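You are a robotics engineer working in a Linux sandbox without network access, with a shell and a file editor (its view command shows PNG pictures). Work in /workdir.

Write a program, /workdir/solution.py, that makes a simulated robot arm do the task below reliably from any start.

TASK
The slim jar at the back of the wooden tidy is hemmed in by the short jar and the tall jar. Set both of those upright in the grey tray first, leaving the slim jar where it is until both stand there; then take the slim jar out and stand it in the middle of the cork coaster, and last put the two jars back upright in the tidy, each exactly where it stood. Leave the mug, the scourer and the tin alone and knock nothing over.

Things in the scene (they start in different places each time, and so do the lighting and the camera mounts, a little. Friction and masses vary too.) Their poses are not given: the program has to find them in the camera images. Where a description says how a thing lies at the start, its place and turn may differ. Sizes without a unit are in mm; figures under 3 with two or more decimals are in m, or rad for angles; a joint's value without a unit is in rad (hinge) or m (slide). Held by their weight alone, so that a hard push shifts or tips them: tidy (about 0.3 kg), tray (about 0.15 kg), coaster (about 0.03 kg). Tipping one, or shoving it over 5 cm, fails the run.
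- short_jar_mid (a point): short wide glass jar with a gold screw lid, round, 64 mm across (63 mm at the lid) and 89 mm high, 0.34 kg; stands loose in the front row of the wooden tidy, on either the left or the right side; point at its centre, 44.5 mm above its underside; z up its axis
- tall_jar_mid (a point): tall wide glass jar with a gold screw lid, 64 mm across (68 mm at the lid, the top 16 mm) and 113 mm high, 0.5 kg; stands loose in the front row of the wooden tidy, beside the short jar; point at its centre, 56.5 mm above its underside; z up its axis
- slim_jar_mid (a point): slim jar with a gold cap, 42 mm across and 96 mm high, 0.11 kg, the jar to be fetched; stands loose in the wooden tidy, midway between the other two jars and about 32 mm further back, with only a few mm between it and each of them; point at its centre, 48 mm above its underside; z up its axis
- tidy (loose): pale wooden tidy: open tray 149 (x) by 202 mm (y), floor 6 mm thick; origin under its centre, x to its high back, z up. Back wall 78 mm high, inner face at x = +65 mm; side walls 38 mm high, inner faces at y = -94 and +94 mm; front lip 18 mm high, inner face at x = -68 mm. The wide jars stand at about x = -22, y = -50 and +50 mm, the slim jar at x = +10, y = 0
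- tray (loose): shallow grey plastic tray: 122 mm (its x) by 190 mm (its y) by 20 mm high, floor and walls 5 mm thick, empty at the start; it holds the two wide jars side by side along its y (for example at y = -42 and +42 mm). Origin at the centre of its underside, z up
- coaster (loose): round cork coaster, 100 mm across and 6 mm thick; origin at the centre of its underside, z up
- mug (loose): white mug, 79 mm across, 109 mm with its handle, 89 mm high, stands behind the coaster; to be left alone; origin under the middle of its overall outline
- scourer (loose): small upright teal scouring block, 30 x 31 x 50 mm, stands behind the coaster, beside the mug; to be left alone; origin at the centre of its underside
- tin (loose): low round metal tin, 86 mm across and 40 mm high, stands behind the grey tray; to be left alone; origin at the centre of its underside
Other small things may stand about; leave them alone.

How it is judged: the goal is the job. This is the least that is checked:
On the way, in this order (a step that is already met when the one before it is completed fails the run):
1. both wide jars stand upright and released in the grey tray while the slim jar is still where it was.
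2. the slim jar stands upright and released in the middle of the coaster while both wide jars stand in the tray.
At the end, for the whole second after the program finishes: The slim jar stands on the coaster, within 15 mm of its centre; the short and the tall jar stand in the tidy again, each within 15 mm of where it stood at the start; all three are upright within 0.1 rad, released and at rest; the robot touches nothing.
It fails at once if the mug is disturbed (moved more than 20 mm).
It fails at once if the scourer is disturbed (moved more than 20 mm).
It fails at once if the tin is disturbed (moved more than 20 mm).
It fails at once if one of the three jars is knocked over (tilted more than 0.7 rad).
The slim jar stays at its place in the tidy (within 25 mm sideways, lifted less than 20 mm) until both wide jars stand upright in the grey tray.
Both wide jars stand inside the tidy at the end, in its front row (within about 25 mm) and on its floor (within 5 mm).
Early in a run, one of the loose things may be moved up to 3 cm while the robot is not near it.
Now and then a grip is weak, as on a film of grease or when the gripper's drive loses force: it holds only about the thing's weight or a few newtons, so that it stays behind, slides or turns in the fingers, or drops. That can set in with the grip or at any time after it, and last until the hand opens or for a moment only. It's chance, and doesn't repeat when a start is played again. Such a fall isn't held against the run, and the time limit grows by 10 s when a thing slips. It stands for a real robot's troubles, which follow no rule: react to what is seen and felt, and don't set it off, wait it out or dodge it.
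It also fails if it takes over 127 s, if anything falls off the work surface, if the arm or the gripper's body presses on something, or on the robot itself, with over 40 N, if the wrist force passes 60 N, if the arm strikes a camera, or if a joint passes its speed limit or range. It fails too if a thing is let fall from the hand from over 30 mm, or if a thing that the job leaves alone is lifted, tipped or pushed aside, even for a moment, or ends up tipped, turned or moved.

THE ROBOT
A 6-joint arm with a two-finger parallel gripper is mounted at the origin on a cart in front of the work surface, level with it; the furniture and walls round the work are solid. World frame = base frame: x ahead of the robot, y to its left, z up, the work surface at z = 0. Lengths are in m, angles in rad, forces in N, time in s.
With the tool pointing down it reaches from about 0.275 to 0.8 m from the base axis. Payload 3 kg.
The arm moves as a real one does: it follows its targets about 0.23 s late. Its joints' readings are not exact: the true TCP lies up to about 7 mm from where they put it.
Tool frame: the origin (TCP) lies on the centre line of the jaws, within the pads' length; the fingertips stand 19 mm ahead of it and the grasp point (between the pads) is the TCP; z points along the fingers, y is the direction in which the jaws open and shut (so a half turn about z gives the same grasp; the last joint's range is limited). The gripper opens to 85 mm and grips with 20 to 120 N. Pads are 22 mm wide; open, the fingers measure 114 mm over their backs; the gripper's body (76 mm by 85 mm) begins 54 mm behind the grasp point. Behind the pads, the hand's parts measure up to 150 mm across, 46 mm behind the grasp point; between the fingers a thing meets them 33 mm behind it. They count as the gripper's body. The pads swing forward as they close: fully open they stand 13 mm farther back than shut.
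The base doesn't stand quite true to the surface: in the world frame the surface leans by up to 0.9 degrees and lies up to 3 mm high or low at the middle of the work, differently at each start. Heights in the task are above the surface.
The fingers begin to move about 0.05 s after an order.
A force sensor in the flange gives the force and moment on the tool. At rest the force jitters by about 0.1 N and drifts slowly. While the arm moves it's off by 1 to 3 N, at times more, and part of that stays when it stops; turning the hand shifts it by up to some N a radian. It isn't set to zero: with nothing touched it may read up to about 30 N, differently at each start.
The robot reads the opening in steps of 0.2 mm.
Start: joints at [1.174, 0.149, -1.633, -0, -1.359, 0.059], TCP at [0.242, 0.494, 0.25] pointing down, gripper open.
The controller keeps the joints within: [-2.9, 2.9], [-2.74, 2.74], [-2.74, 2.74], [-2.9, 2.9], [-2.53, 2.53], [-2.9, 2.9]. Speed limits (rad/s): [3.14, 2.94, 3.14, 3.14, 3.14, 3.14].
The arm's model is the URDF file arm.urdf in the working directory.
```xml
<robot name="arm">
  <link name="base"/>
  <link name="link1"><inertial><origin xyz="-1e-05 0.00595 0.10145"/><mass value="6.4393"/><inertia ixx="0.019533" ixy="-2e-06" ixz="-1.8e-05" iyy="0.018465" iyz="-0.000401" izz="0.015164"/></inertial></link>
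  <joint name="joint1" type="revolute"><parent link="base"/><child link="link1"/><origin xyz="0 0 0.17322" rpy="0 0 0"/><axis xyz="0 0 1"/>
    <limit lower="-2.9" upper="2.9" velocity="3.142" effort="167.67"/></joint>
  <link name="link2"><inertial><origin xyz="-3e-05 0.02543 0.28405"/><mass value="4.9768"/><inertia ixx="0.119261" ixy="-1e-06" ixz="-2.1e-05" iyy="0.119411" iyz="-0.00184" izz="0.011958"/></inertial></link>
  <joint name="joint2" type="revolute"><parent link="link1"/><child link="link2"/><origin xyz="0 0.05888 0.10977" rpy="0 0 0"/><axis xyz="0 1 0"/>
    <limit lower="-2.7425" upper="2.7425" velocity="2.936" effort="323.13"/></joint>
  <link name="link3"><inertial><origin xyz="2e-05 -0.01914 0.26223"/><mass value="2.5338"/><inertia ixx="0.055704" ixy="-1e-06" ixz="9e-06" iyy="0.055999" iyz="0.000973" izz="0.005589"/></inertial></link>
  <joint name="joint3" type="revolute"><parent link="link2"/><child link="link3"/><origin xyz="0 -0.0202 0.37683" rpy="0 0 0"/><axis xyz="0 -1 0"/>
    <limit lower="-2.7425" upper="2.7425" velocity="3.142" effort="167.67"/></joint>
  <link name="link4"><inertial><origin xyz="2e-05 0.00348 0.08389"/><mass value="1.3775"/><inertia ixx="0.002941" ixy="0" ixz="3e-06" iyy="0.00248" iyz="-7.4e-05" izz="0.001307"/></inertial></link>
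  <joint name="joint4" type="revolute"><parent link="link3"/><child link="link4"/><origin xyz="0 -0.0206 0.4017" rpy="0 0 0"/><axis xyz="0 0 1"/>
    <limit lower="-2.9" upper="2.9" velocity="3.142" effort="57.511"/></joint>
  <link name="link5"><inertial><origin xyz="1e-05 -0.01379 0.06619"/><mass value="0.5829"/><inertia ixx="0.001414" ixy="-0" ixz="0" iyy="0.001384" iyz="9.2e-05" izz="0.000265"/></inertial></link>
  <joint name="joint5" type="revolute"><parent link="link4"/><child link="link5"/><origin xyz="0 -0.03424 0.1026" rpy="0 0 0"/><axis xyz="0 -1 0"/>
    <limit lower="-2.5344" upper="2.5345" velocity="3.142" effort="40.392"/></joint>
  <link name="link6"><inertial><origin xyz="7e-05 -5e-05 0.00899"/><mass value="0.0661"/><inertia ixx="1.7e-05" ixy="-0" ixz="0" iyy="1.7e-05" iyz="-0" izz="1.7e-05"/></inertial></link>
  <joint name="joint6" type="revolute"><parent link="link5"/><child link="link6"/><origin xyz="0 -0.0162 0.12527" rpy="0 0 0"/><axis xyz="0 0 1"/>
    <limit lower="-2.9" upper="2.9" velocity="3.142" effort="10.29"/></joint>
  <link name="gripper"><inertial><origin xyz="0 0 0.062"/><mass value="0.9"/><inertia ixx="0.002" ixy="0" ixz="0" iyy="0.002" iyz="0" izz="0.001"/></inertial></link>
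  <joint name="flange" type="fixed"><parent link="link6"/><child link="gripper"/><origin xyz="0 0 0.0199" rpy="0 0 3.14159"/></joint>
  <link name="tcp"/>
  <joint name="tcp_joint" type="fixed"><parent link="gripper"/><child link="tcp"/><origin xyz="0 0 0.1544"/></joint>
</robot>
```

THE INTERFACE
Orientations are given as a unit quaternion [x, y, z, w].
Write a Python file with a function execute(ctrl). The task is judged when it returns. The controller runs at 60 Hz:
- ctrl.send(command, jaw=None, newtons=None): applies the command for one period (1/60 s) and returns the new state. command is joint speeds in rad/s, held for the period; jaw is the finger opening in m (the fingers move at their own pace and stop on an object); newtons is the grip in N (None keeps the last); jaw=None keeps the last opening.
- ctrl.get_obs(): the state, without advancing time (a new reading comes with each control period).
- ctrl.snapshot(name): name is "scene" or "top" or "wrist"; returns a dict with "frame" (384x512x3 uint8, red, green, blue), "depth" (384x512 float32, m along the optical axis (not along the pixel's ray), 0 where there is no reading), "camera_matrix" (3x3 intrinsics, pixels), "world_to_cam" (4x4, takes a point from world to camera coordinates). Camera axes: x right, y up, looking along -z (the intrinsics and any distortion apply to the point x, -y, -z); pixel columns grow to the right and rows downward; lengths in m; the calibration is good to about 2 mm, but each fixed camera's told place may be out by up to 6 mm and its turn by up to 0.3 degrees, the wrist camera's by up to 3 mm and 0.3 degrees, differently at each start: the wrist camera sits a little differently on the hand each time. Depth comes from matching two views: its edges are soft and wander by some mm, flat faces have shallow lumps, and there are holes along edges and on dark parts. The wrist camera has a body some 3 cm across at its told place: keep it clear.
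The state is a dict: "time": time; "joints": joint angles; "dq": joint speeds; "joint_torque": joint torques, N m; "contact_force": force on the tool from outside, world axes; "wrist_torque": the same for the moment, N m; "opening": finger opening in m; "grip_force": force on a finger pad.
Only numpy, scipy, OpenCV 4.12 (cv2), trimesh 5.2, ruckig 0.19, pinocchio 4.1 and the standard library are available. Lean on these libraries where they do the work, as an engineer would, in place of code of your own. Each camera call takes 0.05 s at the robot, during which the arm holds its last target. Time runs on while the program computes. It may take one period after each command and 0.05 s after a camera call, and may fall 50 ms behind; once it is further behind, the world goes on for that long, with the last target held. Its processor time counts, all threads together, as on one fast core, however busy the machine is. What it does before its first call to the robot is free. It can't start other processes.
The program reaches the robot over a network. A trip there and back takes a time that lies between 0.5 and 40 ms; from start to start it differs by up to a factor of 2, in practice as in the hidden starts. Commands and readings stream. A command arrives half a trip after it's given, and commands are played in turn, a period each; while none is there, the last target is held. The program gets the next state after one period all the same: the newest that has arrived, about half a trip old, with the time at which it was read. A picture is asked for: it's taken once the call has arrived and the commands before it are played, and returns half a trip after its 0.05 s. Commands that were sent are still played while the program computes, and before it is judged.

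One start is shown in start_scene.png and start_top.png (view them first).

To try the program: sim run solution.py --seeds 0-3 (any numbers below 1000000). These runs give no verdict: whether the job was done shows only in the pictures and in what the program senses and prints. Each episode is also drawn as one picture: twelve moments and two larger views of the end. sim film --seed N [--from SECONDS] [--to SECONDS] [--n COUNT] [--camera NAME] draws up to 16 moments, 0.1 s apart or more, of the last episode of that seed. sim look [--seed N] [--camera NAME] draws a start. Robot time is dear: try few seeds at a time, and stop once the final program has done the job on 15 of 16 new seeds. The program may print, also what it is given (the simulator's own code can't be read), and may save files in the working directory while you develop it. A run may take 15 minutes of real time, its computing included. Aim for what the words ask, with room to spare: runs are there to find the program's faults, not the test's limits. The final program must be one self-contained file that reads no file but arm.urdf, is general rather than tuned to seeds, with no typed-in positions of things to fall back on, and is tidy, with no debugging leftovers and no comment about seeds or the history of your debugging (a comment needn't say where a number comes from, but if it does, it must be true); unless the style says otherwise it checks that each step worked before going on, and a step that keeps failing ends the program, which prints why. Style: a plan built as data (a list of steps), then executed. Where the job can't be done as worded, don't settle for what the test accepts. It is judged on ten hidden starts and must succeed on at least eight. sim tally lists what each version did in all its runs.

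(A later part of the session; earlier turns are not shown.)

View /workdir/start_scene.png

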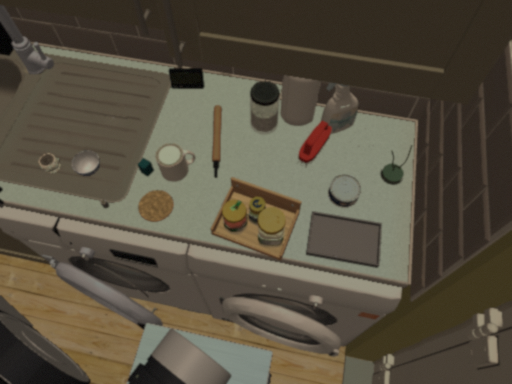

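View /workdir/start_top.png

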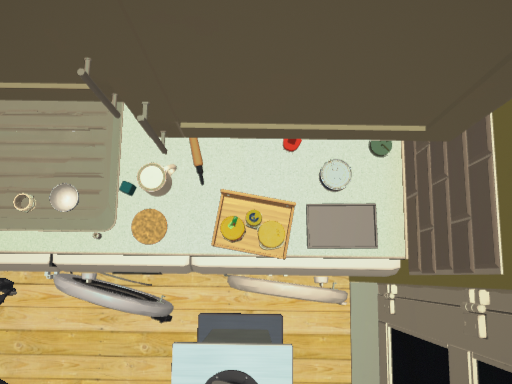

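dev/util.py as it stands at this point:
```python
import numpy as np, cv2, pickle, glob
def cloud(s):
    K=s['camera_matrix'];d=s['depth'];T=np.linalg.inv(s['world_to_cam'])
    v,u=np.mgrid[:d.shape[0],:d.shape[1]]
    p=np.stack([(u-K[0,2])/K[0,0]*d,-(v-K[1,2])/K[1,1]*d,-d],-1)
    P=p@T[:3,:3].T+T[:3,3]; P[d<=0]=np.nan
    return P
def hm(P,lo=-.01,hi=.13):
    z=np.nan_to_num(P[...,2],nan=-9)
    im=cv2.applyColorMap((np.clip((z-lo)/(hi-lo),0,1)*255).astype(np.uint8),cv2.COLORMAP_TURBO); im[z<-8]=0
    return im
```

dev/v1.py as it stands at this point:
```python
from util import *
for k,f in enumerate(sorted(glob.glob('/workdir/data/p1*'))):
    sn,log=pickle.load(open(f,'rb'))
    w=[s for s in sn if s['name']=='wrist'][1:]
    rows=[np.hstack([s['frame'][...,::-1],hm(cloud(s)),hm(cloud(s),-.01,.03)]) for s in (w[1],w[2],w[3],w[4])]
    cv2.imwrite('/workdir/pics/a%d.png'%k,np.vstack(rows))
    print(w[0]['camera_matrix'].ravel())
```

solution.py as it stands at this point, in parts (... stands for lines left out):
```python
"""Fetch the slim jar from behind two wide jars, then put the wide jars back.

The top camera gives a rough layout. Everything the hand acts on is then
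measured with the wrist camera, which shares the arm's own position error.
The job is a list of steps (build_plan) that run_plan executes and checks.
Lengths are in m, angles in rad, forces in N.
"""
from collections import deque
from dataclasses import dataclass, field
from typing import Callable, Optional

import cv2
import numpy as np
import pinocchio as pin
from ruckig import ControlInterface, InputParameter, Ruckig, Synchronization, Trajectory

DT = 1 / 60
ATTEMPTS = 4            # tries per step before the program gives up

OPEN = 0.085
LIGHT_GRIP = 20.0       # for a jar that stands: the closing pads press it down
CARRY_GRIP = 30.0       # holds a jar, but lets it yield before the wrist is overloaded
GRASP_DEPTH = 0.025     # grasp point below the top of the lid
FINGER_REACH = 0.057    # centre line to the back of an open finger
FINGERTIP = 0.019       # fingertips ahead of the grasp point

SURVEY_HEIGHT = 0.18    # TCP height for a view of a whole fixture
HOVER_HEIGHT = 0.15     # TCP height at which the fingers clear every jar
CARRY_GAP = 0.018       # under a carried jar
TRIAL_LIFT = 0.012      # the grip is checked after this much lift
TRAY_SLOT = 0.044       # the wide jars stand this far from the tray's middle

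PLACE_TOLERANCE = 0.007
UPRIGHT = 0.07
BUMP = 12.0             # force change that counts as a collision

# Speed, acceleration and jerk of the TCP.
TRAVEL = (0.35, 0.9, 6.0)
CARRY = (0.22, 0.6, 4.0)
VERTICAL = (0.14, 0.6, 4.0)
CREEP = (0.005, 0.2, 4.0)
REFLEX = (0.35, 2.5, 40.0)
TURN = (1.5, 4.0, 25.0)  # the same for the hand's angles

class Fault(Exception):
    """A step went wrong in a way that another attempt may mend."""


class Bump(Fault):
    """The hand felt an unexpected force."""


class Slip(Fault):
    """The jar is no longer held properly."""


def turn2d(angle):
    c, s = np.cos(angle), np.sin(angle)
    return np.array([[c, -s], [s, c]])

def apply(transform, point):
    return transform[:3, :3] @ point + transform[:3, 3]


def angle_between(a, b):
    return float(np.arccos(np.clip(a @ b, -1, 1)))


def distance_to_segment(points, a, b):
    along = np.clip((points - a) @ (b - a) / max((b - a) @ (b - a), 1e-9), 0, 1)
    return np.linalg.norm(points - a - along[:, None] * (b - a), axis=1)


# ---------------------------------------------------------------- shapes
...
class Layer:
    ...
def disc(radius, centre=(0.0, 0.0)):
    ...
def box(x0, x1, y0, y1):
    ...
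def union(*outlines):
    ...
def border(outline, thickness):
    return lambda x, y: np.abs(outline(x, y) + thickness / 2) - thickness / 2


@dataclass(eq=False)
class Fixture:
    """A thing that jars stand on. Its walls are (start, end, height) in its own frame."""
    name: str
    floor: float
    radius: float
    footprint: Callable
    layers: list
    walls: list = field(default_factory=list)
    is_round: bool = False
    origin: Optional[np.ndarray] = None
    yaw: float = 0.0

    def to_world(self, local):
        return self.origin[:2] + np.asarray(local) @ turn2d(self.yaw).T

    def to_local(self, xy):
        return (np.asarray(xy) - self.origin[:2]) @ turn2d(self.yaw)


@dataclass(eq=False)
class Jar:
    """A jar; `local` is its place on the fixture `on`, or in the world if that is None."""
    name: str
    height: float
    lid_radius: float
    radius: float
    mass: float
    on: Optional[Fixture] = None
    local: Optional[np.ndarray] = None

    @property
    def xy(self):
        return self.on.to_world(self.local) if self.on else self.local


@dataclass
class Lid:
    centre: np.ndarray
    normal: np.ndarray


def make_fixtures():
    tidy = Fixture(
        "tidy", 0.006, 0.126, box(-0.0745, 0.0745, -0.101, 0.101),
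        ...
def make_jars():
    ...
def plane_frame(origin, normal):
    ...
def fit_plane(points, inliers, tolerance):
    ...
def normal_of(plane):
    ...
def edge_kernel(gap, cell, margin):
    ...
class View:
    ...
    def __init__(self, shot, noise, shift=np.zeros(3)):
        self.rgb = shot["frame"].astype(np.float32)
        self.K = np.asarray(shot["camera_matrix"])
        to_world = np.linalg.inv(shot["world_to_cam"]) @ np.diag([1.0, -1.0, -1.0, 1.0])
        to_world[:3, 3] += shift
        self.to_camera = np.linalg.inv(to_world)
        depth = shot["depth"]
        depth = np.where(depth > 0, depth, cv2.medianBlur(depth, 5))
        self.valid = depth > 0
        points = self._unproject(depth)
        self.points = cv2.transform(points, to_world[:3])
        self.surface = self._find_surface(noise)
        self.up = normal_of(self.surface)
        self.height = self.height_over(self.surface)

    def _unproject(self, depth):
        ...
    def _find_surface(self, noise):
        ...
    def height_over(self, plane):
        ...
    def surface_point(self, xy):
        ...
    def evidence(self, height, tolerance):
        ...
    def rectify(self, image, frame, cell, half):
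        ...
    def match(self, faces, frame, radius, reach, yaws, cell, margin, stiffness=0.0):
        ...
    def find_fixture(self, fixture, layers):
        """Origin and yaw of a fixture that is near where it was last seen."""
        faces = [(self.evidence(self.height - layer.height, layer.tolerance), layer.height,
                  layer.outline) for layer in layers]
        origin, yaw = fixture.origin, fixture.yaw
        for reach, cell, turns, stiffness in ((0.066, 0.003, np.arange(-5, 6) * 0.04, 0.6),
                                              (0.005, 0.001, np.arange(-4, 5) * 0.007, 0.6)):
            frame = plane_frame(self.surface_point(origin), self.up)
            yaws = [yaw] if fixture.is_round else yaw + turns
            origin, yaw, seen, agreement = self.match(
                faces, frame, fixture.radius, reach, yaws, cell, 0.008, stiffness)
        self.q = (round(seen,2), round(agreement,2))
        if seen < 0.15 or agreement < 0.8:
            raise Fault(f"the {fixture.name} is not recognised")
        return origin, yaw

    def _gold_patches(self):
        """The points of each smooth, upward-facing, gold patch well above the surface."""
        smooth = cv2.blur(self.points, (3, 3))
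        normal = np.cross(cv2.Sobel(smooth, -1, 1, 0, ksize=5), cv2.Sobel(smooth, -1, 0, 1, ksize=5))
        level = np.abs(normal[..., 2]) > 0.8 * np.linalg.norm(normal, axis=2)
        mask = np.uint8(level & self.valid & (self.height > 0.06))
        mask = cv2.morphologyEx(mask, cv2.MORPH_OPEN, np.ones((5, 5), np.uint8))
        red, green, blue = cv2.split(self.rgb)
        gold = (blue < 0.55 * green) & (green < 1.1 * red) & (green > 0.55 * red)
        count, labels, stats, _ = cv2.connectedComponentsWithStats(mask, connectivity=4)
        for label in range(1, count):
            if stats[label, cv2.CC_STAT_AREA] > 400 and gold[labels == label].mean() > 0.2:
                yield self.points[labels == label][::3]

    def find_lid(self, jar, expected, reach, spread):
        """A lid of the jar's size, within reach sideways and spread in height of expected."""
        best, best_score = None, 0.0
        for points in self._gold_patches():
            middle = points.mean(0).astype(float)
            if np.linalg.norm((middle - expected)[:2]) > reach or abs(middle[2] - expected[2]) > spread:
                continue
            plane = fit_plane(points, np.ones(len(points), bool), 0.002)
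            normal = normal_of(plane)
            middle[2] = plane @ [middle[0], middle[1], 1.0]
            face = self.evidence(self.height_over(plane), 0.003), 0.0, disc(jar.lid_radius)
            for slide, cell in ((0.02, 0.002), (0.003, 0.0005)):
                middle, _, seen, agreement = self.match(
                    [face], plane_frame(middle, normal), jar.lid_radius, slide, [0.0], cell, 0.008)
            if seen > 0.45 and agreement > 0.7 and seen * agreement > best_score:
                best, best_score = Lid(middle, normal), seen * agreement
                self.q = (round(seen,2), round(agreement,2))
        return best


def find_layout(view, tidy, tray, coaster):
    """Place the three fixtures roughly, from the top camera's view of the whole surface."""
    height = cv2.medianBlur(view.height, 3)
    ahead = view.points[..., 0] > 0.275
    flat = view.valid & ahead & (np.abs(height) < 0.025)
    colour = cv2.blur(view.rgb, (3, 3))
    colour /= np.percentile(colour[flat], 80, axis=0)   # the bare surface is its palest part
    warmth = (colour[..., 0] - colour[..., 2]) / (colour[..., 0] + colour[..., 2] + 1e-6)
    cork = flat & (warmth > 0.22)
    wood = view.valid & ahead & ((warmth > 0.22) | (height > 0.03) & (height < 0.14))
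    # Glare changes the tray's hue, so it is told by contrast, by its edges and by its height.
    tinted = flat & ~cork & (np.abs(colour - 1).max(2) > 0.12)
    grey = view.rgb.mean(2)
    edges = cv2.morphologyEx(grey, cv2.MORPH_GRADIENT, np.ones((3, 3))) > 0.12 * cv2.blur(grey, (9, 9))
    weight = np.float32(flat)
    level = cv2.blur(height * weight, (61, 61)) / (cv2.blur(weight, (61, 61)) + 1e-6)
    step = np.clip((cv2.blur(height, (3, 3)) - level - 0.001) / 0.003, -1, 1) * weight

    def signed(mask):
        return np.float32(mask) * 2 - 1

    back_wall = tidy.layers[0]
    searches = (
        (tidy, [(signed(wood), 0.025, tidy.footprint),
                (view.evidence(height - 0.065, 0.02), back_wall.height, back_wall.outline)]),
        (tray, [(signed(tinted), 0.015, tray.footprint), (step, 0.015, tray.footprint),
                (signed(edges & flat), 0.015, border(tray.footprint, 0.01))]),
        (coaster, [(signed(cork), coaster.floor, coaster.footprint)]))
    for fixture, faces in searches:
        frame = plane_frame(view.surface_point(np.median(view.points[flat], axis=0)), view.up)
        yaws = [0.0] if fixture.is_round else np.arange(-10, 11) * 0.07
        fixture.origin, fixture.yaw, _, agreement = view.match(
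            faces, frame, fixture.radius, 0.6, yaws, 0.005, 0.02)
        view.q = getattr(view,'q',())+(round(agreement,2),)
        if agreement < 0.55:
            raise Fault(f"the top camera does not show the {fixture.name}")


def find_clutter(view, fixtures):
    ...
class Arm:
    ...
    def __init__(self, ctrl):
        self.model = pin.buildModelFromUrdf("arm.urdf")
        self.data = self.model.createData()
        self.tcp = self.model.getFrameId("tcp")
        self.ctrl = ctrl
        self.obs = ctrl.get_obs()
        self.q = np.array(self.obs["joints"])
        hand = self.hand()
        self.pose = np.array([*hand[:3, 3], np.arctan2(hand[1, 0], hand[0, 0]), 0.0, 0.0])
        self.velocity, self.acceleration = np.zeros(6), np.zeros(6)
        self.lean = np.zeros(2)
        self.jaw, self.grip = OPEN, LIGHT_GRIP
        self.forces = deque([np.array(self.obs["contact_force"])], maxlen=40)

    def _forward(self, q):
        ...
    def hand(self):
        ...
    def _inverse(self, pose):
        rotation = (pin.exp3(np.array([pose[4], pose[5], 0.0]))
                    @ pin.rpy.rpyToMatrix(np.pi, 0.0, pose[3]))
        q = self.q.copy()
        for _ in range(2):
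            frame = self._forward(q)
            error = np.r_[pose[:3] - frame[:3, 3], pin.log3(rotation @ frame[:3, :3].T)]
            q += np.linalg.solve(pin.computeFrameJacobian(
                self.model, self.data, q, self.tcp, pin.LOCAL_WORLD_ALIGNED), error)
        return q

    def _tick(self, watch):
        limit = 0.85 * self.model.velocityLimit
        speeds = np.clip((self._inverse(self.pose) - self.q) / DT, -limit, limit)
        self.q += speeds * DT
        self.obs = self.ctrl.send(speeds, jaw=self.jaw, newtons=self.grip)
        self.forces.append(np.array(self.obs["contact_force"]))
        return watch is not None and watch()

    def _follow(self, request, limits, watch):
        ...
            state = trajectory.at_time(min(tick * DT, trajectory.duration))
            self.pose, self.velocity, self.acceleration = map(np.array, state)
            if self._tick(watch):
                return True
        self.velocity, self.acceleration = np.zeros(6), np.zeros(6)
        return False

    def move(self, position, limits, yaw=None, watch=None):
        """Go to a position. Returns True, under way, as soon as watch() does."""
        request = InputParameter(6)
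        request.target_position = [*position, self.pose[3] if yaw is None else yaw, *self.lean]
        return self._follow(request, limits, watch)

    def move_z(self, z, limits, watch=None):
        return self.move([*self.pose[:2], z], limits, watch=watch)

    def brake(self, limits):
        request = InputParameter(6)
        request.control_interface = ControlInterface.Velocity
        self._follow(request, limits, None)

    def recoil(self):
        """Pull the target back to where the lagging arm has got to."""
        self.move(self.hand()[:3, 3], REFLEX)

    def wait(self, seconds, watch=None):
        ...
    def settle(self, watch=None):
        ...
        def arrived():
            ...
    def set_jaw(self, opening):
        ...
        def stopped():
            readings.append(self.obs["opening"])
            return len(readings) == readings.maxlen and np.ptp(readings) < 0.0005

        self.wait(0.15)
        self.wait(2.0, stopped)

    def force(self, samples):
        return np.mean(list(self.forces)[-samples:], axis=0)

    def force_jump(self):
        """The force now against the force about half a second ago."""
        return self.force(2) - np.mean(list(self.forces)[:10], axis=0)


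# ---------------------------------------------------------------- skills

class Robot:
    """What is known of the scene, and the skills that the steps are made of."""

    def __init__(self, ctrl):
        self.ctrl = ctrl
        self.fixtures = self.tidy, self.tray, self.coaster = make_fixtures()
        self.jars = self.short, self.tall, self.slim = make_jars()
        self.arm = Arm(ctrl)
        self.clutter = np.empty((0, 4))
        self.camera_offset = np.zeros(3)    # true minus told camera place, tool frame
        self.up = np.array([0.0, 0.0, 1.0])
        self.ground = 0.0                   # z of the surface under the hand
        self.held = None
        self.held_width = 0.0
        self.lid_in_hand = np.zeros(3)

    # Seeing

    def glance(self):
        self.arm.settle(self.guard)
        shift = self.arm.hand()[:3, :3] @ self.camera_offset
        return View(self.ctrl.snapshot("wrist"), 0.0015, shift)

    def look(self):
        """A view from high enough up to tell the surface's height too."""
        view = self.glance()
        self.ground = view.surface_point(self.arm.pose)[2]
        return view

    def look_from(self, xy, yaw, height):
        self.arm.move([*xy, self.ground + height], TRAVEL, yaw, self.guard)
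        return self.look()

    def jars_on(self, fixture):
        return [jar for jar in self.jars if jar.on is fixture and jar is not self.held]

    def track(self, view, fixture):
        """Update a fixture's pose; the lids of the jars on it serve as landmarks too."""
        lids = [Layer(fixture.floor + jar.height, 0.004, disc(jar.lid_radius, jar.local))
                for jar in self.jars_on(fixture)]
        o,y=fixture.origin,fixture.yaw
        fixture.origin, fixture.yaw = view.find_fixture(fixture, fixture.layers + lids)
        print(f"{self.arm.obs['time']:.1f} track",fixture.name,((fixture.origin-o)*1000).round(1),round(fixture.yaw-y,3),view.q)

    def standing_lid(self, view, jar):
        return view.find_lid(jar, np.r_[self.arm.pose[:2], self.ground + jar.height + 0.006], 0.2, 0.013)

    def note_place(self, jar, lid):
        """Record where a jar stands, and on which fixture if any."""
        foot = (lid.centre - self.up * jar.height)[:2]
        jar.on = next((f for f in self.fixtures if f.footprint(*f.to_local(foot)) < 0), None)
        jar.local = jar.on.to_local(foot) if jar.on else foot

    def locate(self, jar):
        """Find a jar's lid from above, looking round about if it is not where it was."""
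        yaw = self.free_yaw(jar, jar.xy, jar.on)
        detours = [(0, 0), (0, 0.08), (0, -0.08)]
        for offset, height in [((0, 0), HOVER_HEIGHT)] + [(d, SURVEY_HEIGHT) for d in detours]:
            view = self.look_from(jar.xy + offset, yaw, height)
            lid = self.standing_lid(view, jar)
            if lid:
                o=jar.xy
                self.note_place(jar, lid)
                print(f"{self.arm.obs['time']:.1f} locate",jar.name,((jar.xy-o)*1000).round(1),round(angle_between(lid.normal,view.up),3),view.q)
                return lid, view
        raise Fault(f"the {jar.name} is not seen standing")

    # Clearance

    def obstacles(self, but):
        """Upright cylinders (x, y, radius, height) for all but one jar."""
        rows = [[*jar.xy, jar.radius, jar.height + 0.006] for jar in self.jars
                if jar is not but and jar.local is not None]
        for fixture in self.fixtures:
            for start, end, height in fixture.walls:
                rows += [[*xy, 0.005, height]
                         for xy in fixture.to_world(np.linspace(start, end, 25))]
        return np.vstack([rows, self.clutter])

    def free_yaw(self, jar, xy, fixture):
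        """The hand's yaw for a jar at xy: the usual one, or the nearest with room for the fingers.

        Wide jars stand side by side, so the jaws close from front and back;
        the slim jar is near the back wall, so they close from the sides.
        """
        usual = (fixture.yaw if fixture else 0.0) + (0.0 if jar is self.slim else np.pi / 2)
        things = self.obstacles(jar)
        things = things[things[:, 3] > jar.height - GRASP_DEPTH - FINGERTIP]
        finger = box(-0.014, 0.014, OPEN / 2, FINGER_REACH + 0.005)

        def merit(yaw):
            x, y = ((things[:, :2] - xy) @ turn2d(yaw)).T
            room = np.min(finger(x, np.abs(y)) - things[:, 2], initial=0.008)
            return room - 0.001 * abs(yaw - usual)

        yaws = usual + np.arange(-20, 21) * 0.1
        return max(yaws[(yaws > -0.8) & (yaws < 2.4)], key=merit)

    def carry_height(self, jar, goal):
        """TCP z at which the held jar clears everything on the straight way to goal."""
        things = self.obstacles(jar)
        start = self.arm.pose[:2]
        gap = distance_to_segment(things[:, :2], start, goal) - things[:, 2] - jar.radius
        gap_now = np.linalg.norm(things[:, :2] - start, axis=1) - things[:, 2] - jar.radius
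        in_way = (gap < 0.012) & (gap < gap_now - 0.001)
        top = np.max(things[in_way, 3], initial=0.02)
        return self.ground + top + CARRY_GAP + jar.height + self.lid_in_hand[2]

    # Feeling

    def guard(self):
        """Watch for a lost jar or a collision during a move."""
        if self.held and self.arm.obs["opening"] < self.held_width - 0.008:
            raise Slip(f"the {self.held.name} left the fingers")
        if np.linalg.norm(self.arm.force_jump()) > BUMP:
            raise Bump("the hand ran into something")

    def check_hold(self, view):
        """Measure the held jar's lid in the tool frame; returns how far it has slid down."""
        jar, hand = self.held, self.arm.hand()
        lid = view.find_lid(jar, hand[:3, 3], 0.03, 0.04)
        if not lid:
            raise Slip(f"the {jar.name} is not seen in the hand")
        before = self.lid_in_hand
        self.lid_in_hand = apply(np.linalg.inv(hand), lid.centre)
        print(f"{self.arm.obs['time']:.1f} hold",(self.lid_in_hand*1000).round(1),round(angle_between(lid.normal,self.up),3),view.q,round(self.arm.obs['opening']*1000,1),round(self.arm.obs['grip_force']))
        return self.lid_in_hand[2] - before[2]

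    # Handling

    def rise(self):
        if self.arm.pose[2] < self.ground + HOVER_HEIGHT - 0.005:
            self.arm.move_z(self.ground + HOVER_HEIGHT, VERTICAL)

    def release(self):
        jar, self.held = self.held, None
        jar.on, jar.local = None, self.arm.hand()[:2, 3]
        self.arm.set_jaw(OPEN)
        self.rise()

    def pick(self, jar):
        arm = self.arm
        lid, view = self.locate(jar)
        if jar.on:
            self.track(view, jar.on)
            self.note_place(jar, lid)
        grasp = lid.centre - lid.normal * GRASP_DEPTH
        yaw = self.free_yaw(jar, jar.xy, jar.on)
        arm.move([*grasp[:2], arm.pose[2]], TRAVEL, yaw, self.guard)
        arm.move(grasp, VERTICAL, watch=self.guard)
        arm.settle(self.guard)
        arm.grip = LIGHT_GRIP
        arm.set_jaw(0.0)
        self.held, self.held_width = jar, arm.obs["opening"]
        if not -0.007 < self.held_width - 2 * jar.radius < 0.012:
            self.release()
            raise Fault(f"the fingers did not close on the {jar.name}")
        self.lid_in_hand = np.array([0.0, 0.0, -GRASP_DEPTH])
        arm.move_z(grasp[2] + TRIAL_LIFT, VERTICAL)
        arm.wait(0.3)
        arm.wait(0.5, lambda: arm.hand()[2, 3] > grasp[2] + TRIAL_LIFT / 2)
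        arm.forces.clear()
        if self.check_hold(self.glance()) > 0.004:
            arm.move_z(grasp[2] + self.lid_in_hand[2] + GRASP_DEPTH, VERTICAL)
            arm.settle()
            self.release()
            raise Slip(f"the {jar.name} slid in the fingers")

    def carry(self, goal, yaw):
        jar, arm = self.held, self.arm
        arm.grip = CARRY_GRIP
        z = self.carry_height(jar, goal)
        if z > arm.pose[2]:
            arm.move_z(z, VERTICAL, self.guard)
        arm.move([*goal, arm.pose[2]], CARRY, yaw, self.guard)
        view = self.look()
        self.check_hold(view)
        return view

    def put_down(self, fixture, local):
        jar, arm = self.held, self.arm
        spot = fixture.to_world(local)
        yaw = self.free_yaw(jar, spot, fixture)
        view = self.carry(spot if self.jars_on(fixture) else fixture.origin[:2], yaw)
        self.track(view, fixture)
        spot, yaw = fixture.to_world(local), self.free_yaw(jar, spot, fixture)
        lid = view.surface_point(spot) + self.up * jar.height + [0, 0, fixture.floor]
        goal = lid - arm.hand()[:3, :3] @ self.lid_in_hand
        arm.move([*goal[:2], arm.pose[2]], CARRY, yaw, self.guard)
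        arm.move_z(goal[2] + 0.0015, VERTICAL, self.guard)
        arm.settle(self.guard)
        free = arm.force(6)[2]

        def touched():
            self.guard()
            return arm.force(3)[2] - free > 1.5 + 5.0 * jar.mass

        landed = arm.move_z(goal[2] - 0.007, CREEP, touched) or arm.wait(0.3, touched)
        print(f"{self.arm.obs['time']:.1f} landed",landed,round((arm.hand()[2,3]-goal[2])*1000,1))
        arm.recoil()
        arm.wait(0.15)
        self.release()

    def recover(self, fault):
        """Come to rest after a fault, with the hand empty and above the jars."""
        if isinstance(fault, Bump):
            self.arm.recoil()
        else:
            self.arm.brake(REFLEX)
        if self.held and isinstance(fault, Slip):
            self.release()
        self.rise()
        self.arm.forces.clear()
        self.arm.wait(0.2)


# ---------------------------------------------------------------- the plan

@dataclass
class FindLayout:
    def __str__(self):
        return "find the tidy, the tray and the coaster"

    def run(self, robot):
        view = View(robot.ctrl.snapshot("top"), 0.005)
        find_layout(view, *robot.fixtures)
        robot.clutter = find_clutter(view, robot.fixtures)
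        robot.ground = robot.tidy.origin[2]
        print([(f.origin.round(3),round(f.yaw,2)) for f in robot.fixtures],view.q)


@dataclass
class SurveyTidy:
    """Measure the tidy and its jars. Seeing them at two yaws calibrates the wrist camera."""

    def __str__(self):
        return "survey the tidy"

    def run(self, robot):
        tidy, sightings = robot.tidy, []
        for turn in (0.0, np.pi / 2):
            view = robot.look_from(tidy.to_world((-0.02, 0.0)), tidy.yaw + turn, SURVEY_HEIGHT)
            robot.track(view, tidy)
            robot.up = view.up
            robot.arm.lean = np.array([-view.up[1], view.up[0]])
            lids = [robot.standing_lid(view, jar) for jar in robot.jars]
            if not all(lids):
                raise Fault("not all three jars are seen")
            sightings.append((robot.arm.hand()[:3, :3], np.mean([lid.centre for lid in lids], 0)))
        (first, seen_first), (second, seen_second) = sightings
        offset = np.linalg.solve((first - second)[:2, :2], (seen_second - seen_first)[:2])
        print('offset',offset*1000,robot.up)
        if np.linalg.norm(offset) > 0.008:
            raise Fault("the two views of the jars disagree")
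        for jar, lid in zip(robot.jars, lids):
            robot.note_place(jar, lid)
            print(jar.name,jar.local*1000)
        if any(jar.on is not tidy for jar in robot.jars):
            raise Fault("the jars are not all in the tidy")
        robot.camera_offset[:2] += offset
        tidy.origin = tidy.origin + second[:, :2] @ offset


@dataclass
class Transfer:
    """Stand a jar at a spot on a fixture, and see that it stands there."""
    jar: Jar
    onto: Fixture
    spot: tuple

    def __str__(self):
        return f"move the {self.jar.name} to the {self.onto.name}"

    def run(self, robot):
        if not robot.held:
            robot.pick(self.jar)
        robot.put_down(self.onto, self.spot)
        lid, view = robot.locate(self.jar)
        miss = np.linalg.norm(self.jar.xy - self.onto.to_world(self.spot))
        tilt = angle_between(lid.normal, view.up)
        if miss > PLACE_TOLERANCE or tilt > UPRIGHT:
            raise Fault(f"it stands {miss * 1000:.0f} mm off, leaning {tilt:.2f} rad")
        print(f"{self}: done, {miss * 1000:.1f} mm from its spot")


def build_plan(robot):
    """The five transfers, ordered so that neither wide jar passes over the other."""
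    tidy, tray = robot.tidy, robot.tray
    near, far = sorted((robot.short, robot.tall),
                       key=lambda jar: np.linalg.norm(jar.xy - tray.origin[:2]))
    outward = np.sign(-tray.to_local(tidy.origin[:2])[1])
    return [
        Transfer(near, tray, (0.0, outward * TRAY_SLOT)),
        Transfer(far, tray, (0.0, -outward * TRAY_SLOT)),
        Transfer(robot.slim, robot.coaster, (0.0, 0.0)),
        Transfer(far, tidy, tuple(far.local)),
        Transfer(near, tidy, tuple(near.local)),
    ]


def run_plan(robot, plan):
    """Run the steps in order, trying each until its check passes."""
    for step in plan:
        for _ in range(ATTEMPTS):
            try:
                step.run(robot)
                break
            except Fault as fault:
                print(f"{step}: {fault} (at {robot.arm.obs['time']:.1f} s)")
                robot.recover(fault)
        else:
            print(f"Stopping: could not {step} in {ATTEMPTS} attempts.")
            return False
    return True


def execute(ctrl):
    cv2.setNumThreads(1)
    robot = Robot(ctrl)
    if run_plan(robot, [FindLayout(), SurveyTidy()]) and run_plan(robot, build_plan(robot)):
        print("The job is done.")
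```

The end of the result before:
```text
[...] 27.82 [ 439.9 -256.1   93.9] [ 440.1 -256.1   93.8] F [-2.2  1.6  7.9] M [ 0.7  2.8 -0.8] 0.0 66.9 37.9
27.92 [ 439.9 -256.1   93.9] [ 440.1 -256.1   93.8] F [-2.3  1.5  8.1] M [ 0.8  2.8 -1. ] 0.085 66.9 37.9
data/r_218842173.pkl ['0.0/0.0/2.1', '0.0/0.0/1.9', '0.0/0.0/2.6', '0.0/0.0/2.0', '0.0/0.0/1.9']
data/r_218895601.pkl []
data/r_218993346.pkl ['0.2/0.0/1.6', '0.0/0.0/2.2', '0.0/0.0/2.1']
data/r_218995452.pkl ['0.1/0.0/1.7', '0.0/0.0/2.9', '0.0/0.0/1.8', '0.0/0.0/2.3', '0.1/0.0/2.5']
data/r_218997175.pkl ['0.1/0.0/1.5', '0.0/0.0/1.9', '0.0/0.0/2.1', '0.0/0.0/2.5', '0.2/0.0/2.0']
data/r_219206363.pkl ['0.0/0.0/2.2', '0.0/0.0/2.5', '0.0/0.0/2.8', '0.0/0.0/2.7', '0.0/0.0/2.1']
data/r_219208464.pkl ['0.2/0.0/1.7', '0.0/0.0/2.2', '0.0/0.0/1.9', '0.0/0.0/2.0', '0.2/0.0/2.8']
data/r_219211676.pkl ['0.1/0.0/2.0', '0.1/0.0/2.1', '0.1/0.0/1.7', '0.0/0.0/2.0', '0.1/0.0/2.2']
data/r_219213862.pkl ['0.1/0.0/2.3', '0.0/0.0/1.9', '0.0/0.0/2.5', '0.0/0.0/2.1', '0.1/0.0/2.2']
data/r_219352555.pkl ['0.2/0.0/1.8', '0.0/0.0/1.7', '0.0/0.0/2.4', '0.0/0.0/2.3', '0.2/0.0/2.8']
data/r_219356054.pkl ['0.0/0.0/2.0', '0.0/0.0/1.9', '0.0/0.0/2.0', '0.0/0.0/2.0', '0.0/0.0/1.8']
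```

```bash
cd /workdir; python3 - <<'E'
s=open('solution.py').read()
head=s[:s.index("# ---------------------------------------------------------------- skills")]
def rep(a,b):
    global head
    assert a in head,a
    head=head.replace(a,b)
rep("""LIGHT_GRIP = 20.0       # for a jar that stands: the closing pads press it down
CARRY_GRIP = 30.0       # holds a jar, but lets it yield before the wrist is overloaded
""","""GRIP = 20.0             # light, because the closing pads press a standing jar down
FIRM_GRIP = 45.0        # for a jar that has begun to slide
""")
rep("OPEN, LIGHT_GRIP","OPEN, GRIP")
rep("from dataclasses import dataclass, field\n","from contextlib import suppress\nfrom dataclasses import dataclass, field\nfrom itertools import cycle\n")
rep("from typing import Callable, Optional","from typing import Callable, Iterator, Optional")
rep('''class Slip(Fault):
    """The jar is no longer held properly."""''','''class Dropped(Fault):
    """The jar has left the fingers."""''')
rep("        self.q = (round(seen,2), round(agreement,2))\n        if seen < 0.15 or agreement < 0.8:","        if seen < 0.15 or agreement < 0.75:")
rep("                self.q = (round(seen,2), round(agreement,2))\n","")
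rep("        view.q = getattr(view,'q',())+(round(agreement,2),)\n","")
rep("seen > 0.45 and agreement > 0.7","seen > 0.35 and agreement > 0.65")
rep("the top camera does not show the {fixture.name}","the {fixture.name} is not found")
rep("from the top camera's view","from a fixed camera's view")
rep("The top camera gives","A fixed camera gives")
rep("""        points = self._unproject(depth)
        self.points = cv2.transform(points, to_world[:3])""","""        self.points = cv2.transform(self._unproject(depth), to_world[:3])""")
rep("""        for reach, cell, turns, stiffness in ((0.066, 0.003, np.arange(-5, 6) * 0.04, 0.6),
                                              (0.005, 0.001, np.arange(-4, 5) * 0.007, 0.6)):""","""        for reach, cell, turns in ((0.066, 0.003, np.arange(-5, 6) * 0.04),
                                   (0.005, 0.001, np.arange(-4, 5) * 0.007)):""")
rep("cell, 0.008, stiffness)","cell, 0.008, stiffness=0.6)")
rep("""            if np.linalg.norm((middle - expected)[:2]) > reach or abs(middle[2] - expected[2]) > spread:""","""            miss = middle - expected
            if np.linalg.norm(miss[:2]) > reach or abs(miss[2]) > spread:""")
rep("""    edges = cv2.morphologyEx(grey, cv2.MORPH_GRADIENT, np.ones((3, 3))) > 0.12 * cv2.blur(grey, (9, 9))""","""    contrast = cv2.morphologyEx(grey, cv2.MORPH_GRADIENT, np.ones((3, 3)))
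    edges = contrast > 0.12 * cv2.blur(grey, (9, 9))""")
rep("""        normal = np.cross(cv2.Sobel(smooth, -1, 1, 0, ksize=5), cv2.Sobel(smooth, -1, 0, 1, ksize=5))""","""        normal = np.cross(cv2.Sobel(smooth, -1, 1, 0, ksize=5),
                          cv2.Sobel(smooth, -1, 0, 1, ksize=5))""")
rep('''def distance_to_segment''','''def lean_between(a, b):
    """The x and y parts of the rotation vector that turns direction a onto b."""
    axis = np.cross(a, b)
    return axis[:2] * angle_between(a, b) / max(np.linalg.norm(axis), 1e-9)


def orientation(yaw, lean):
    """The tool's rotation: pointing down, turned by yaw, then leaned about x and y."""
    return pin.exp3(np.array([*lean, 0.0])) @ pin.rpy.rpyToMatrix(np.pi, 0.0, yaw)


def distance_to_segment''')
rep("""        rotation = (pin.exp3(np.array([pose[4], pose[5], 0.0]))
                    @ pin.rpy.rpyToMatrix(np.pi, 0.0, pose[3]))
""","""        rotation = orientation(pose[3], pose[4:])
""")
rep("        self.lean = np.zeros(2)\n","")
rep('''    def move(self, position, limits, yaw=None, watch=None):
        """Go to a position. Returns True, under way, as soon as watch() does."""
        request = InputParameter(6)
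        request.target_position = [*position, self.pose[3] if yaw is None else yaw, *self.lean]
''','''    def move(self, position, limits, watch=None, yaw=None, lean=None):
        """Go to a position. Returns True, under way, as soon as watch() does."""
        request = InputParameter(6)
        request.target_position = [*position, self.pose[3] if yaw is None else yaw,
                                   *(self.pose[4:] if lean is None else lean)]
''')
rep("z], limits, watch=watch)","z], limits, watch)")
rep("""maxlen=40)
""","""maxlen=40)
        self.pad_forces = deque([0.0], maxlen=12)
""")
rep("""        return watch is not None""","""        self.pad_forces.append(self.obs["grip_force"])
        return watch is not None""")
rep('''    def brake(self, limits):
        request = InputParameter(6)
        request.control_interface = ControlInterface.Velocity
        self._follow(request, limits, None)''','''    def brake(self, limits):
        request = InputParameter(6)
        request.control_interface = ControlInterface.Velocity
        self._follow(request, limits, None)''')
rep("TRAY_SLOT =","LEAN_LIMIT = 0.5        # the hand leans no further than this to match a jar\nTRAY_SLOT =")
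rep("BUMP = 12.0             # force change that counts as a collision\n","BUMP = 12.0             # force change that counts as a collision\nJOLT = 4.0              # sudden change in the carried weight that suggests a slide\nPAD_STIR = 0.7          # change in pad force that suggests a slide\n")
tail='''# ---------------------------------------------------------------- skills

class Robot:
    """What is known of the scene, and the skills that the steps are made of."""

    def __init__(self, ctrl):
        self.ctrl = ctrl
        self.fixtures = self.tidy, self.tray, self.coaster = make_fixtures()
        self.jars = self.short, self.tall, self.slim = make_jars()
        self.arm = Arm(ctrl)
        self.clutter = np.empty((0, 4))
        self.camera_offset = np.zeros(3)    # true minus told camera place, tool frame
        self.up = VERTICAL_AXIS             # the surface's normal
        self.ground = 0.0                   # z of the surface under the hand
        self.held = None
        self.held_width = 0.0
        self.held_lid = None                # in the tool frame

    @property
    def square(self):
        """The lean that sets the hand square to the surface."""
        return lean_between(VERTICAL_AXIS, self.up)

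    # Seeing

    def glance(self):
        self.arm.settle(self.guard)
        shift = self.arm.hand()[:3, :3] @ self.camera_offset
        return View(self.ctrl.snapshot("wrist"), 0.0015, shift)

    def look(self):
        """A view from high enough up to tell the surface's height too."""
        view = self.glance()
        self.ground = view.surface_point(self.arm.pose)[2]
        return view

    def look_from(self, xy, yaw, height):
        self.arm.move([*xy, self.ground + height], TRAVEL, self.guard, yaw, self.square)
        return self.look()

    def jars_on(self, fixture, but):
        return [jar for jar in self.jars if jar.on is fixture and jar is not but]

    def track(self, view, fixture, but=None):
        """Update a fixture's pose, helped by the lids of the jars on it if they still fit."""
        lids = [Layer(fixture.floor + jar.height, 0.004, disc(jar.lid_radius, jar.local))
                for jar in self.jars_on(fixture, but)]
        try:
            fixture.origin, fixture.yaw = view.find_fixture(fixture, fixture.layers + lids)
        except Fault:
            fixture.origin, fixture.yaw = view.find_fixture(fixture, fixture.layers)

    def standing_lid(self, view, jar):
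        expected = np.array([*self.arm.pose[:2], self.ground + jar.height + 0.008])
        return view.find_lid(jar, expected, 0.2, 0.015)

    def note_place(self, jar, point):
        """Record where a jar is, given a point on its axis, and on which fixture if any."""
        xy = (point - self.up * (point[2] - self.ground))[:2]
        jar.on = next((f for f in self.fixtures if f.footprint(*f.to_local(xy)) < 0), None)
        jar.local = jar.on.to_local(xy) if jar.on else xy

    def locate(self, jar):
        """Find a jar's lid from above, looking round about if it is not where it was."""
        yaw = self.free_yaw(jar, jar.xy, jar.on)
        for aside, height in ((0.0, HOVER_HEIGHT), (0.0, SURVEY_HEIGHT),
                              (0.08, SURVEY_HEIGHT), (-0.08, SURVEY_HEIGHT)):
            view = self.look_from(jar.xy + (0.0, aside), yaw, height)
            lid = self.standing_lid(view, jar)
            if lid:
                if jar.on:
                    with suppress(Fault):   # the jar may hide too much of its fixture
                        self.track(view, jar.on, but=jar)
                self.note_place(jar, lid.centre)
                return lid
        raise Fault(f"the {jar.name} is not seen standing")

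    def measure_hold(self, view):
        """Measure the held jar's lid in the tool frame; returns how far it has slid down."""
        hand = self.arm.hand()
        lid = view.find_lid(self.held, hand[:3, 3], 0.035, 0.04)
        if not lid:
            raise Fault(f"the {self.held.name} is not seen in the hand")
        before, self.held_lid = self.held_lid, lid.seen_from(hand)
        return self.held_lid.centre[2] - before.centre[2]

    # Clearance

    def obstacles(self, but):
        """Upright cylinders (x, y, radius, height) for everything but one jar."""
        rows = [[*jar.xy, jar.radius, jar.height + 0.006] for jar in self.jars if jar is not but]
        for fixture in self.fixtures:
            for start, end, height in fixture.walls:
                rows += [[*xy, 0.005, height]
                         for xy in fixture.to_world(np.linspace(start, end, 25))]
        return np.vstack([rows, self.clutter])

    def free_yaw(self, jar, xy, fixture):
        """The hand's yaw for a jar at xy: the usual one, or the nearest with room for the fingers.

        Wide jars stand side by side, so the jaws close from front and back;
        the slim jar is near the back wall, so they close from the sides.
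        """
        usual = (fixture.yaw if fixture else 0.0) + (0.0 if jar is self.slim else np.pi / 2)
        things = self.obstacles(jar)
        things = things[things[:, 3] > jar.height - GRASP_DEPTH - FINGERTIP]
        finger = box(-0.014, 0.014, OPEN / 2, FINGER_REACH + 0.005)

        def merit(yaw):
            x, y = ((things[:, :2] - xy) @ turn2d(yaw)).T
            room = np.min(finger(x, np.abs(y)) - things[:, 2], initial=0.008)
            return room - 0.001 * abs(yaw - usual)

        yaws = usual + np.arange(-30, 31) * 0.1
        return max(yaws[(yaws > YAW_RANGE[0]) & (yaws < YAW_RANGE[1])], key=merit)

    def carry_height(self, goal):
        """TCP z at which the held jar clears everything on the straight way to goal."""
        jar, start = self.held, self.arm.pose[:2]
        things = self.obstacles(jar)
        gap = distance_to_segment(things[:, :2], start, goal) - things[:, 2] - jar.radius
        gap_now = np.linalg.norm(things[:, :2] - start, axis=1) - things[:, 2] - jar.radius
        in_way = (gap < 0.012) & (gap < gap_now - 0.001) | (gap < 0)
        top = np.max(things[in_way, 3], initial=0.02)
        return self.ground + top + CARRY_GAP + jar.height + self.held_lid.centre[2]

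    # Feeling

    def guard(self):
        """Watch for a lost jar or a collision."""
        if self.held and self.arm.obs["opening"] < self.held_width - 0.01:
            raise Dropped(f"the {self.held.name} left the fingers")
        if np.linalg.norm(self.arm.force_jump()) > BUMP:
            raise Bump("the hand ran into something")

    def stirred(self):
        """Like guard, and also True if the jar is felt to move in the fingers."""
        self.guard()
        return (np.ptp(self.arm.pad_forces) > PAD_STIR
                or abs(self.arm.force(3)[2] - self.arm.force(20)[2]) > JOLT)

    def grip_is_weak(self):
        return self.arm.obs["grip_force"] < GRIP / 2

    # Handling

    def rise(self):
        if self.arm.pose[2] < self.ground + HOVER_HEIGHT - 0.005:
            self.arm.move_z(self.ground + HOVER_HEIGHT, VERTICAL)

    def forget_hold(self):
        self.note_place(self.held, self.arm.hand()[:3, 3])
        self.held = None

    def release(self):
        """Open the hand and back off along the fingers."""
        arm = self.arm
        self.forget_hold()
        arm.set_jaw(OPEN)
        fingers = arm.hand()[:3, 2]
        climb = self.ground + HOVER_HEIGHT - arm.pose[2]
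        arm.move(arm.pose[:3] + fingers * climb / fingers[2], VERTICAL)

    def pick(self, jar):
        """Grasp a jar along its own axis, and lift it a little to see that it comes along."""
        arm = self.arm
        lid = self.locate(jar)
        tilt = angle_between(lid.normal, self.up)
        if tilt > LEAN_LIMIT:
            raise Fault(f"the {jar.name} leans too far to be grasped")
        axis = lid.normal if tilt > UPRIGHT else self.up
        grasp = lid.centre - axis * GRASP_DEPTH
        arm.move(grasp + axis * (arm.pose[2] - grasp[2]) / axis[2], TRAVEL, self.guard,
                 self.free_yaw(jar, jar.xy, jar.on), lean_between(VERTICAL_AXIS, axis))
        arm.move(grasp, VERTICAL, self.guard)
        arm.settle(self.guard)
        arm.grip = GRIP
        arm.set_jaw(0.0)
        self.held, self.held_width = jar, arm.obs["opening"]
        self.held_lid = lid.seen_from(arm.hand())
        if not -0.007 < self.held_width - 2 * jar.radius < 0.012 or self.grip_is_weak():
            self.release()
            raise Fault(f"the fingers got no proper grip on the {jar.name}")

        arm.move_z(grasp[2] + TRIAL_LIFT, VERTICAL)
        arm.wait(0.8, lambda: arm.hand()[2, 3] > grasp[2] + TRIAL_LIFT / 2)
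        arm.forces.clear()      # taking up the weight is no collision
        slid = self.measure_hold(self.glance())
        if slid > 0.004 or self.grip_is_weak():
            arm.move_z(grasp[2] + min(slid, TRIAL_LIFT) + 0.001, VERTICAL)
            arm.settle()
            self.release()
            raise Fault(f"the {jar.name} slid in the fingers")

    def carry(self, goal, yaw):
        """Take the held jar over goal; if it slides, grip harder and allow for where it hangs."""
        arm = self.arm
        for watch in (self.stirred, self.stirred, self.guard):
            z = max(self.carry_height(goal), arm.pose[2])
            if not (arm.move_z(z, VERTICAL, watch)
                    or arm.move([*goal, z], CARRY, watch, yaw, self.square)):
                break
            print(f"The {self.held.name} stirred in the fingers (at {arm.obs['time']:.1f} s).")
            arm.grip = FIRM_GRIP
            arm.brake(BRAKE)
            self.measure_hold(self.glance())

    def lower(self, lid_goal, yaw):
        """Bring the held jar, upright, to just above where its lid is at lid_goal."""
        arm = self.arm
        for watch in (self.stirred, self.stirred, self.guard):
            askew = angle_between(self.held_lid.normal, -VERTICAL_AXIS)
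            if askew > LEAN_LIMIT:
                raise Fault(f"the {self.held.name} has turned too far in the fingers")
            axis = orientation(yaw, (0, 0)) @ self.held_lid.normal
            lean = lean_between(axis, self.up) if askew > UPRIGHT else self.square
            goal = lid_goal - orientation(yaw, lean) @ self.held_lid.centre
            above = goal[2] + 0.0015
            arm.move([*goal[:2], max(arm.pose[2], above)], CARRY, self.guard, yaw, lean)
            if not arm.move_z(above, VERTICAL, watch):
                arm.settle(self.guard)
                return goal
            print(f"The {self.held.name} stirred in the fingers (at {arm.obs['time']:.1f} s).")
            arm.recoil()
            self.measure_hold(self.glance())

    def put_down(self, fixture, local):
        """Stand the held jar on a fixture, letting go only once it is down."""
        jar, arm = self.held, self.arm
        spot = fixture.to_world(local)
        # An empty fixture is seen best from over its middle.
        self.carry(spot if self.jars_on(fixture, but=jar) else fixture.origin[:2],
                   self.free_yaw(jar, spot, fixture))
        view = self.look()
        self.measure_hold(view)
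        self.track(view, fixture, but=jar)
        spot = fixture.to_world(local)
        yaw = self.free_yaw(jar, spot, fixture)
        self.carry(spot, yaw)
        lid_goal = view.surface_point(spot) + self.up * jar.height + (0, 0, fixture.floor)
        goal = self.lower(lid_goal, yaw)
        hanging = arm.force(6)[2]

        def touched():
            self.guard()
            return arm.force(3)[2] - hanging > 1.5 + 5.0 * jar.mass

        if not (arm.move_z(goal[2] - 0.007, CREEP, touched) or arm.wait(0.3, touched)):
            # A weak grip lets the jar slide up instead of pushing back.
            self.measure_hold(self.glance())
            if apply(arm.hand(), self.held_lid.centre)[2] > lid_goal[2] + 0.003:
                raise Fault(f"the {jar.name} did not touch down")
        arm.recoil()
        arm.wait(0.15)
        self.release()

    def recover(self, fault):
        """Come to rest above the jars after a fault."""
        if isinstance(fault, Dropped):
            self.forget_hold()
            self.arm.jaw = OPEN
        if isinstance(fault, Bump):
            self.arm.recoil()
        else:
            self.arm.brake(REFLEX)
        self.rise()
        self.arm.settle()
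        self.arm.forces.clear()


# ---------------------------------------------------------------- the plan

@dataclass
class FindLayout:
    """Find the fixtures roughly; each new attempt uses the other fixed camera."""
    cameras: Iterator = field(default_factory=lambda: cycle(("top", "scene")))

    def __str__(self):
        return "find the tidy, the tray and the coaster"

    def run(self, robot):
        view = View(robot.ctrl.snapshot(next(self.cameras)), 0.005)
        find_layout(view, *robot.fixtures)
        robot.clutter = find_clutter(view, robot.fixtures)
        robot.ground = robot.tidy.origin[2]


@dataclass
class SurveyTidy:
    """Measure the tidy and its jars. Seeing them at two yaws calibrates the wrist camera."""

    def __str__(self):
        return "survey the tidy"

    def run(self, robot):
        tidy, sightings = robot.tidy, []
        for turn in (0.0, np.pi / 2):
            view = robot.look_from(tidy.to_world((-0.02, 0.0)), tidy.yaw + turn, SURVEY_HEIGHT)
            robot.track(view, tidy)
            robot.up = view.up
            lids = [robot.standing_lid(view, jar) for jar in robot.jars]
            if not all(lids):
                raise Fault("not all three jars are seen")
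            sightings.append((robot.arm.hand()[:3, :3], np.mean([lid.centre for lid in lids], 0)))
        (first, seen_first), (second, seen_second) = sightings
        offset = np.linalg.solve((first - second)[:2, :2], (seen_second - seen_first)[:2])
        if np.linalg.norm(offset) > 0.008:
            raise Fault("the two views of the jars disagree")
        for jar, lid in zip(robot.jars, lids):
            robot.note_place(jar, lid.centre)
        if any(jar.on is not tidy for jar in robot.jars):
            raise Fault("the jars are not all in the tidy")
        robot.camera_offset[:2] += offset
        tidy.origin = tidy.origin + second[:, :2] @ offset


@dataclass
class Transfer:
    """Stand a jar at a spot on a fixture, and see that it stands there."""
    jar: Jar
    onto: Fixture
    spot: tuple

    def __str__(self):
        return f"move the {self.jar.name} to the {self.onto.name}"

    def inspect(self, robot):
        """Look at the jar; returns whether it stands right, and how it stands in words."""
        tilt = angle_between(robot.locate(self.jar).normal, robot.up)
        miss = np.linalg.norm(self.jar.xy - self.onto.to_world(self.spot))
        return (miss < PLACE_TOLERANCE and tilt < UPRIGHT,
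                f"the {self.jar.name} is {miss * 1000:.1f} mm from its spot on the "
                f"{self.onto.name} and leans {tilt:.2f} rad")

    def run(self, robot):
        if not robot.held:
            robot.pick(self.jar)
        robot.put_down(self.onto, self.spot)
        good, words = self.inspect(robot)
        if not good:
            raise Fault(words)
        print(f"Placed: {words}.")


@dataclass
class Confirm:
    """See that an earlier transfer still holds, and repeat it if it does not."""
    transfer: Transfer

    def __str__(self):
        return f"confirm the {self.transfer.jar.name} on the {self.transfer.onto.name}"

    def run(self, robot):
        if not robot.held:
            good, words = self.transfer.inspect(robot)
            print(f"{'Confirmed' if good else 'Out of place'}: {words}.")
            if good:
                return
        self.transfer.run(robot)


def build_plan(robot):
    """The steps of the job, ordered so that neither wide jar passes over the other."""
    tidy, tray = robot.tidy, robot.tray
    near, far = sorted((robot.short, robot.tall),
                       key=lambda jar: np.linalg.norm(jar.xy - tray.origin[:2]))
    outer_slot = -np.sign(tray.to_local(tidy.origin[:2])[1]) * TRAY_SLOT
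    near_out = Transfer(near, tray, (0.0, outer_slot))
    far_out = Transfer(far, tray, (0.0, -outer_slot))
    slim_out = Transfer(robot.slim, robot.coaster, (0.0, 0.0))
    far_back = Transfer(far, tidy, tuple(far.local))
    near_back = Transfer(near, tidy, tuple(near.local))
    return [near_out, far_out, Confirm(near_out),
            slim_out,
            far_back, near_back, Confirm(far_back), Confirm(slim_out)]


def run_plan(robot, plan):
    """Run the steps in order, trying each until its check passes."""
    for step in plan:
        for _ in range(ATTEMPTS):
            try:
                step.run(robot)
                break
            except Fault as fault:
                print(f"Trying to {step}: {fault} (at {robot.arm.obs['time']:.1f} s).")
                robot.recover(fault)
        else:
            print(f"Stopping: could not {step} in {ATTEMPTS} attempts.")
            return False
    return True


def execute(ctrl):
    cv2.setNumThreads(1)
    robot = Robot(ctrl)
    if run_plan(robot, [FindLayout(), SurveyTidy()]) and run_plan(robot, build_plan(robot)):
        print("The job is done.")
'''
rep("""    normal: np.ndarray

""","""    normal: np.ndarray

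    def seen_from(self, frame):
        return Lid(apply(np.linalg.inv(frame), self.centre), frame[:3, :3].T @ self.normal)

""")
rep("DT = 1 / 60\n","DT = 1 / 60\nVERTICAL_AXIS = np.array([0.0, 0.0, 1.0])\n")
rep("LEAN_LIMIT =","YAW_RANGE = (-0.8, 2.4)  # half a turn gives every grasp, with the camera ahead or to the left\nLEAN_LIMIT =")
rep("REFLEX =","BRAKE = (0.35, 1.2, 12.0)\nREFLEX =")
rep('''    def force(self, samples):
        return np.mean(list(self.forces)[-samples:], axis=0)
''','''    def force(self, samples):
        return np.mean(list(self.forces)[-samples:], axis=0)

    def zero_force(self):
        """Judge later changes of force against the present reading."""
        self.forces.extend([self.forces[-1]] * self.forces.maxlen)
''')
tail=tail.replace("arm.forces.clear()      #","arm.zero_force()        #").replace("self.arm.forces.clear()","self.arm.zero_force()")
open('solution.py','w').write(head+tail)
E
cat > dev/off4.py <<'E'
import sys,time; sys.path.insert(0,'/workdir')
from util import *
import solution as S
np.set_printoptions(suppress=True,precision=3,legacy='1.25')
m=S.View.match
def mm(*a,**k):
    r=m(*a,**k);print(round(r[3],2),end=' ');return r
S.View.match=mm
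for f in sorted(glob.glob('/workdir/data/p1*')):
  sn,log=pickle.load(open(f,'rb'))
  for i in (0,1):
    fx=S.make_fixtures();v=S.View(sn[i],.005)
    try:S.find_layout(v,*fx)
    except S.Fault as e: print(e)
    c=S.find_clutter(v,fx)
    print(sn[i]['name'],[(f.origin[:2],round(f.yaw,2)) for f in fx if f.origin is not None],(c[:,0]<.51).__and__(abs(c[:,1])<.35).__and__(c[:,0]>.38).sum())
E
cd dev; python3 off4.py
```

```text
0.73 0.75 0.95 scene [(array([ 0.472, -0.026]), 0.0), (array([0.462, 0.249]), -0.07), (array([ 0.462, -0.281]), 0.0)] 0
0.9 0.82 0.97 top [(array([ 0.472, -0.032]), 0.0), (array([0.462, 0.243]), -0.07), (array([ 0.457, -0.287]), 0.0)] 0
0.75 0.8 0.94 scene [(array([ 0.461, -0.039]), -0.14), (array([ 0.451, -0.288]), -0.14), (array([0.461, 0.261]), 0.0)] 0
0.91 0.85 0.97 top [(array([ 0.472, -0.043]), -0.21), (array([ 0.457, -0.293]), -0.14), (array([0.467, 0.257]), 0.0)] 0
0.73 0.89 0.95 scene [(array([ 0.486, -0.022]), 0.21), (array([ 0.481, -0.317]), 0.0), (array([0.486, 0.248]), 0.0)] 0
0.88 0.85 0.99 top [(array([ 0.482, -0.013]), 0.21), (array([ 0.472, -0.308]), 0.0), (array([0.482, 0.252]), 0.0)] 0
```

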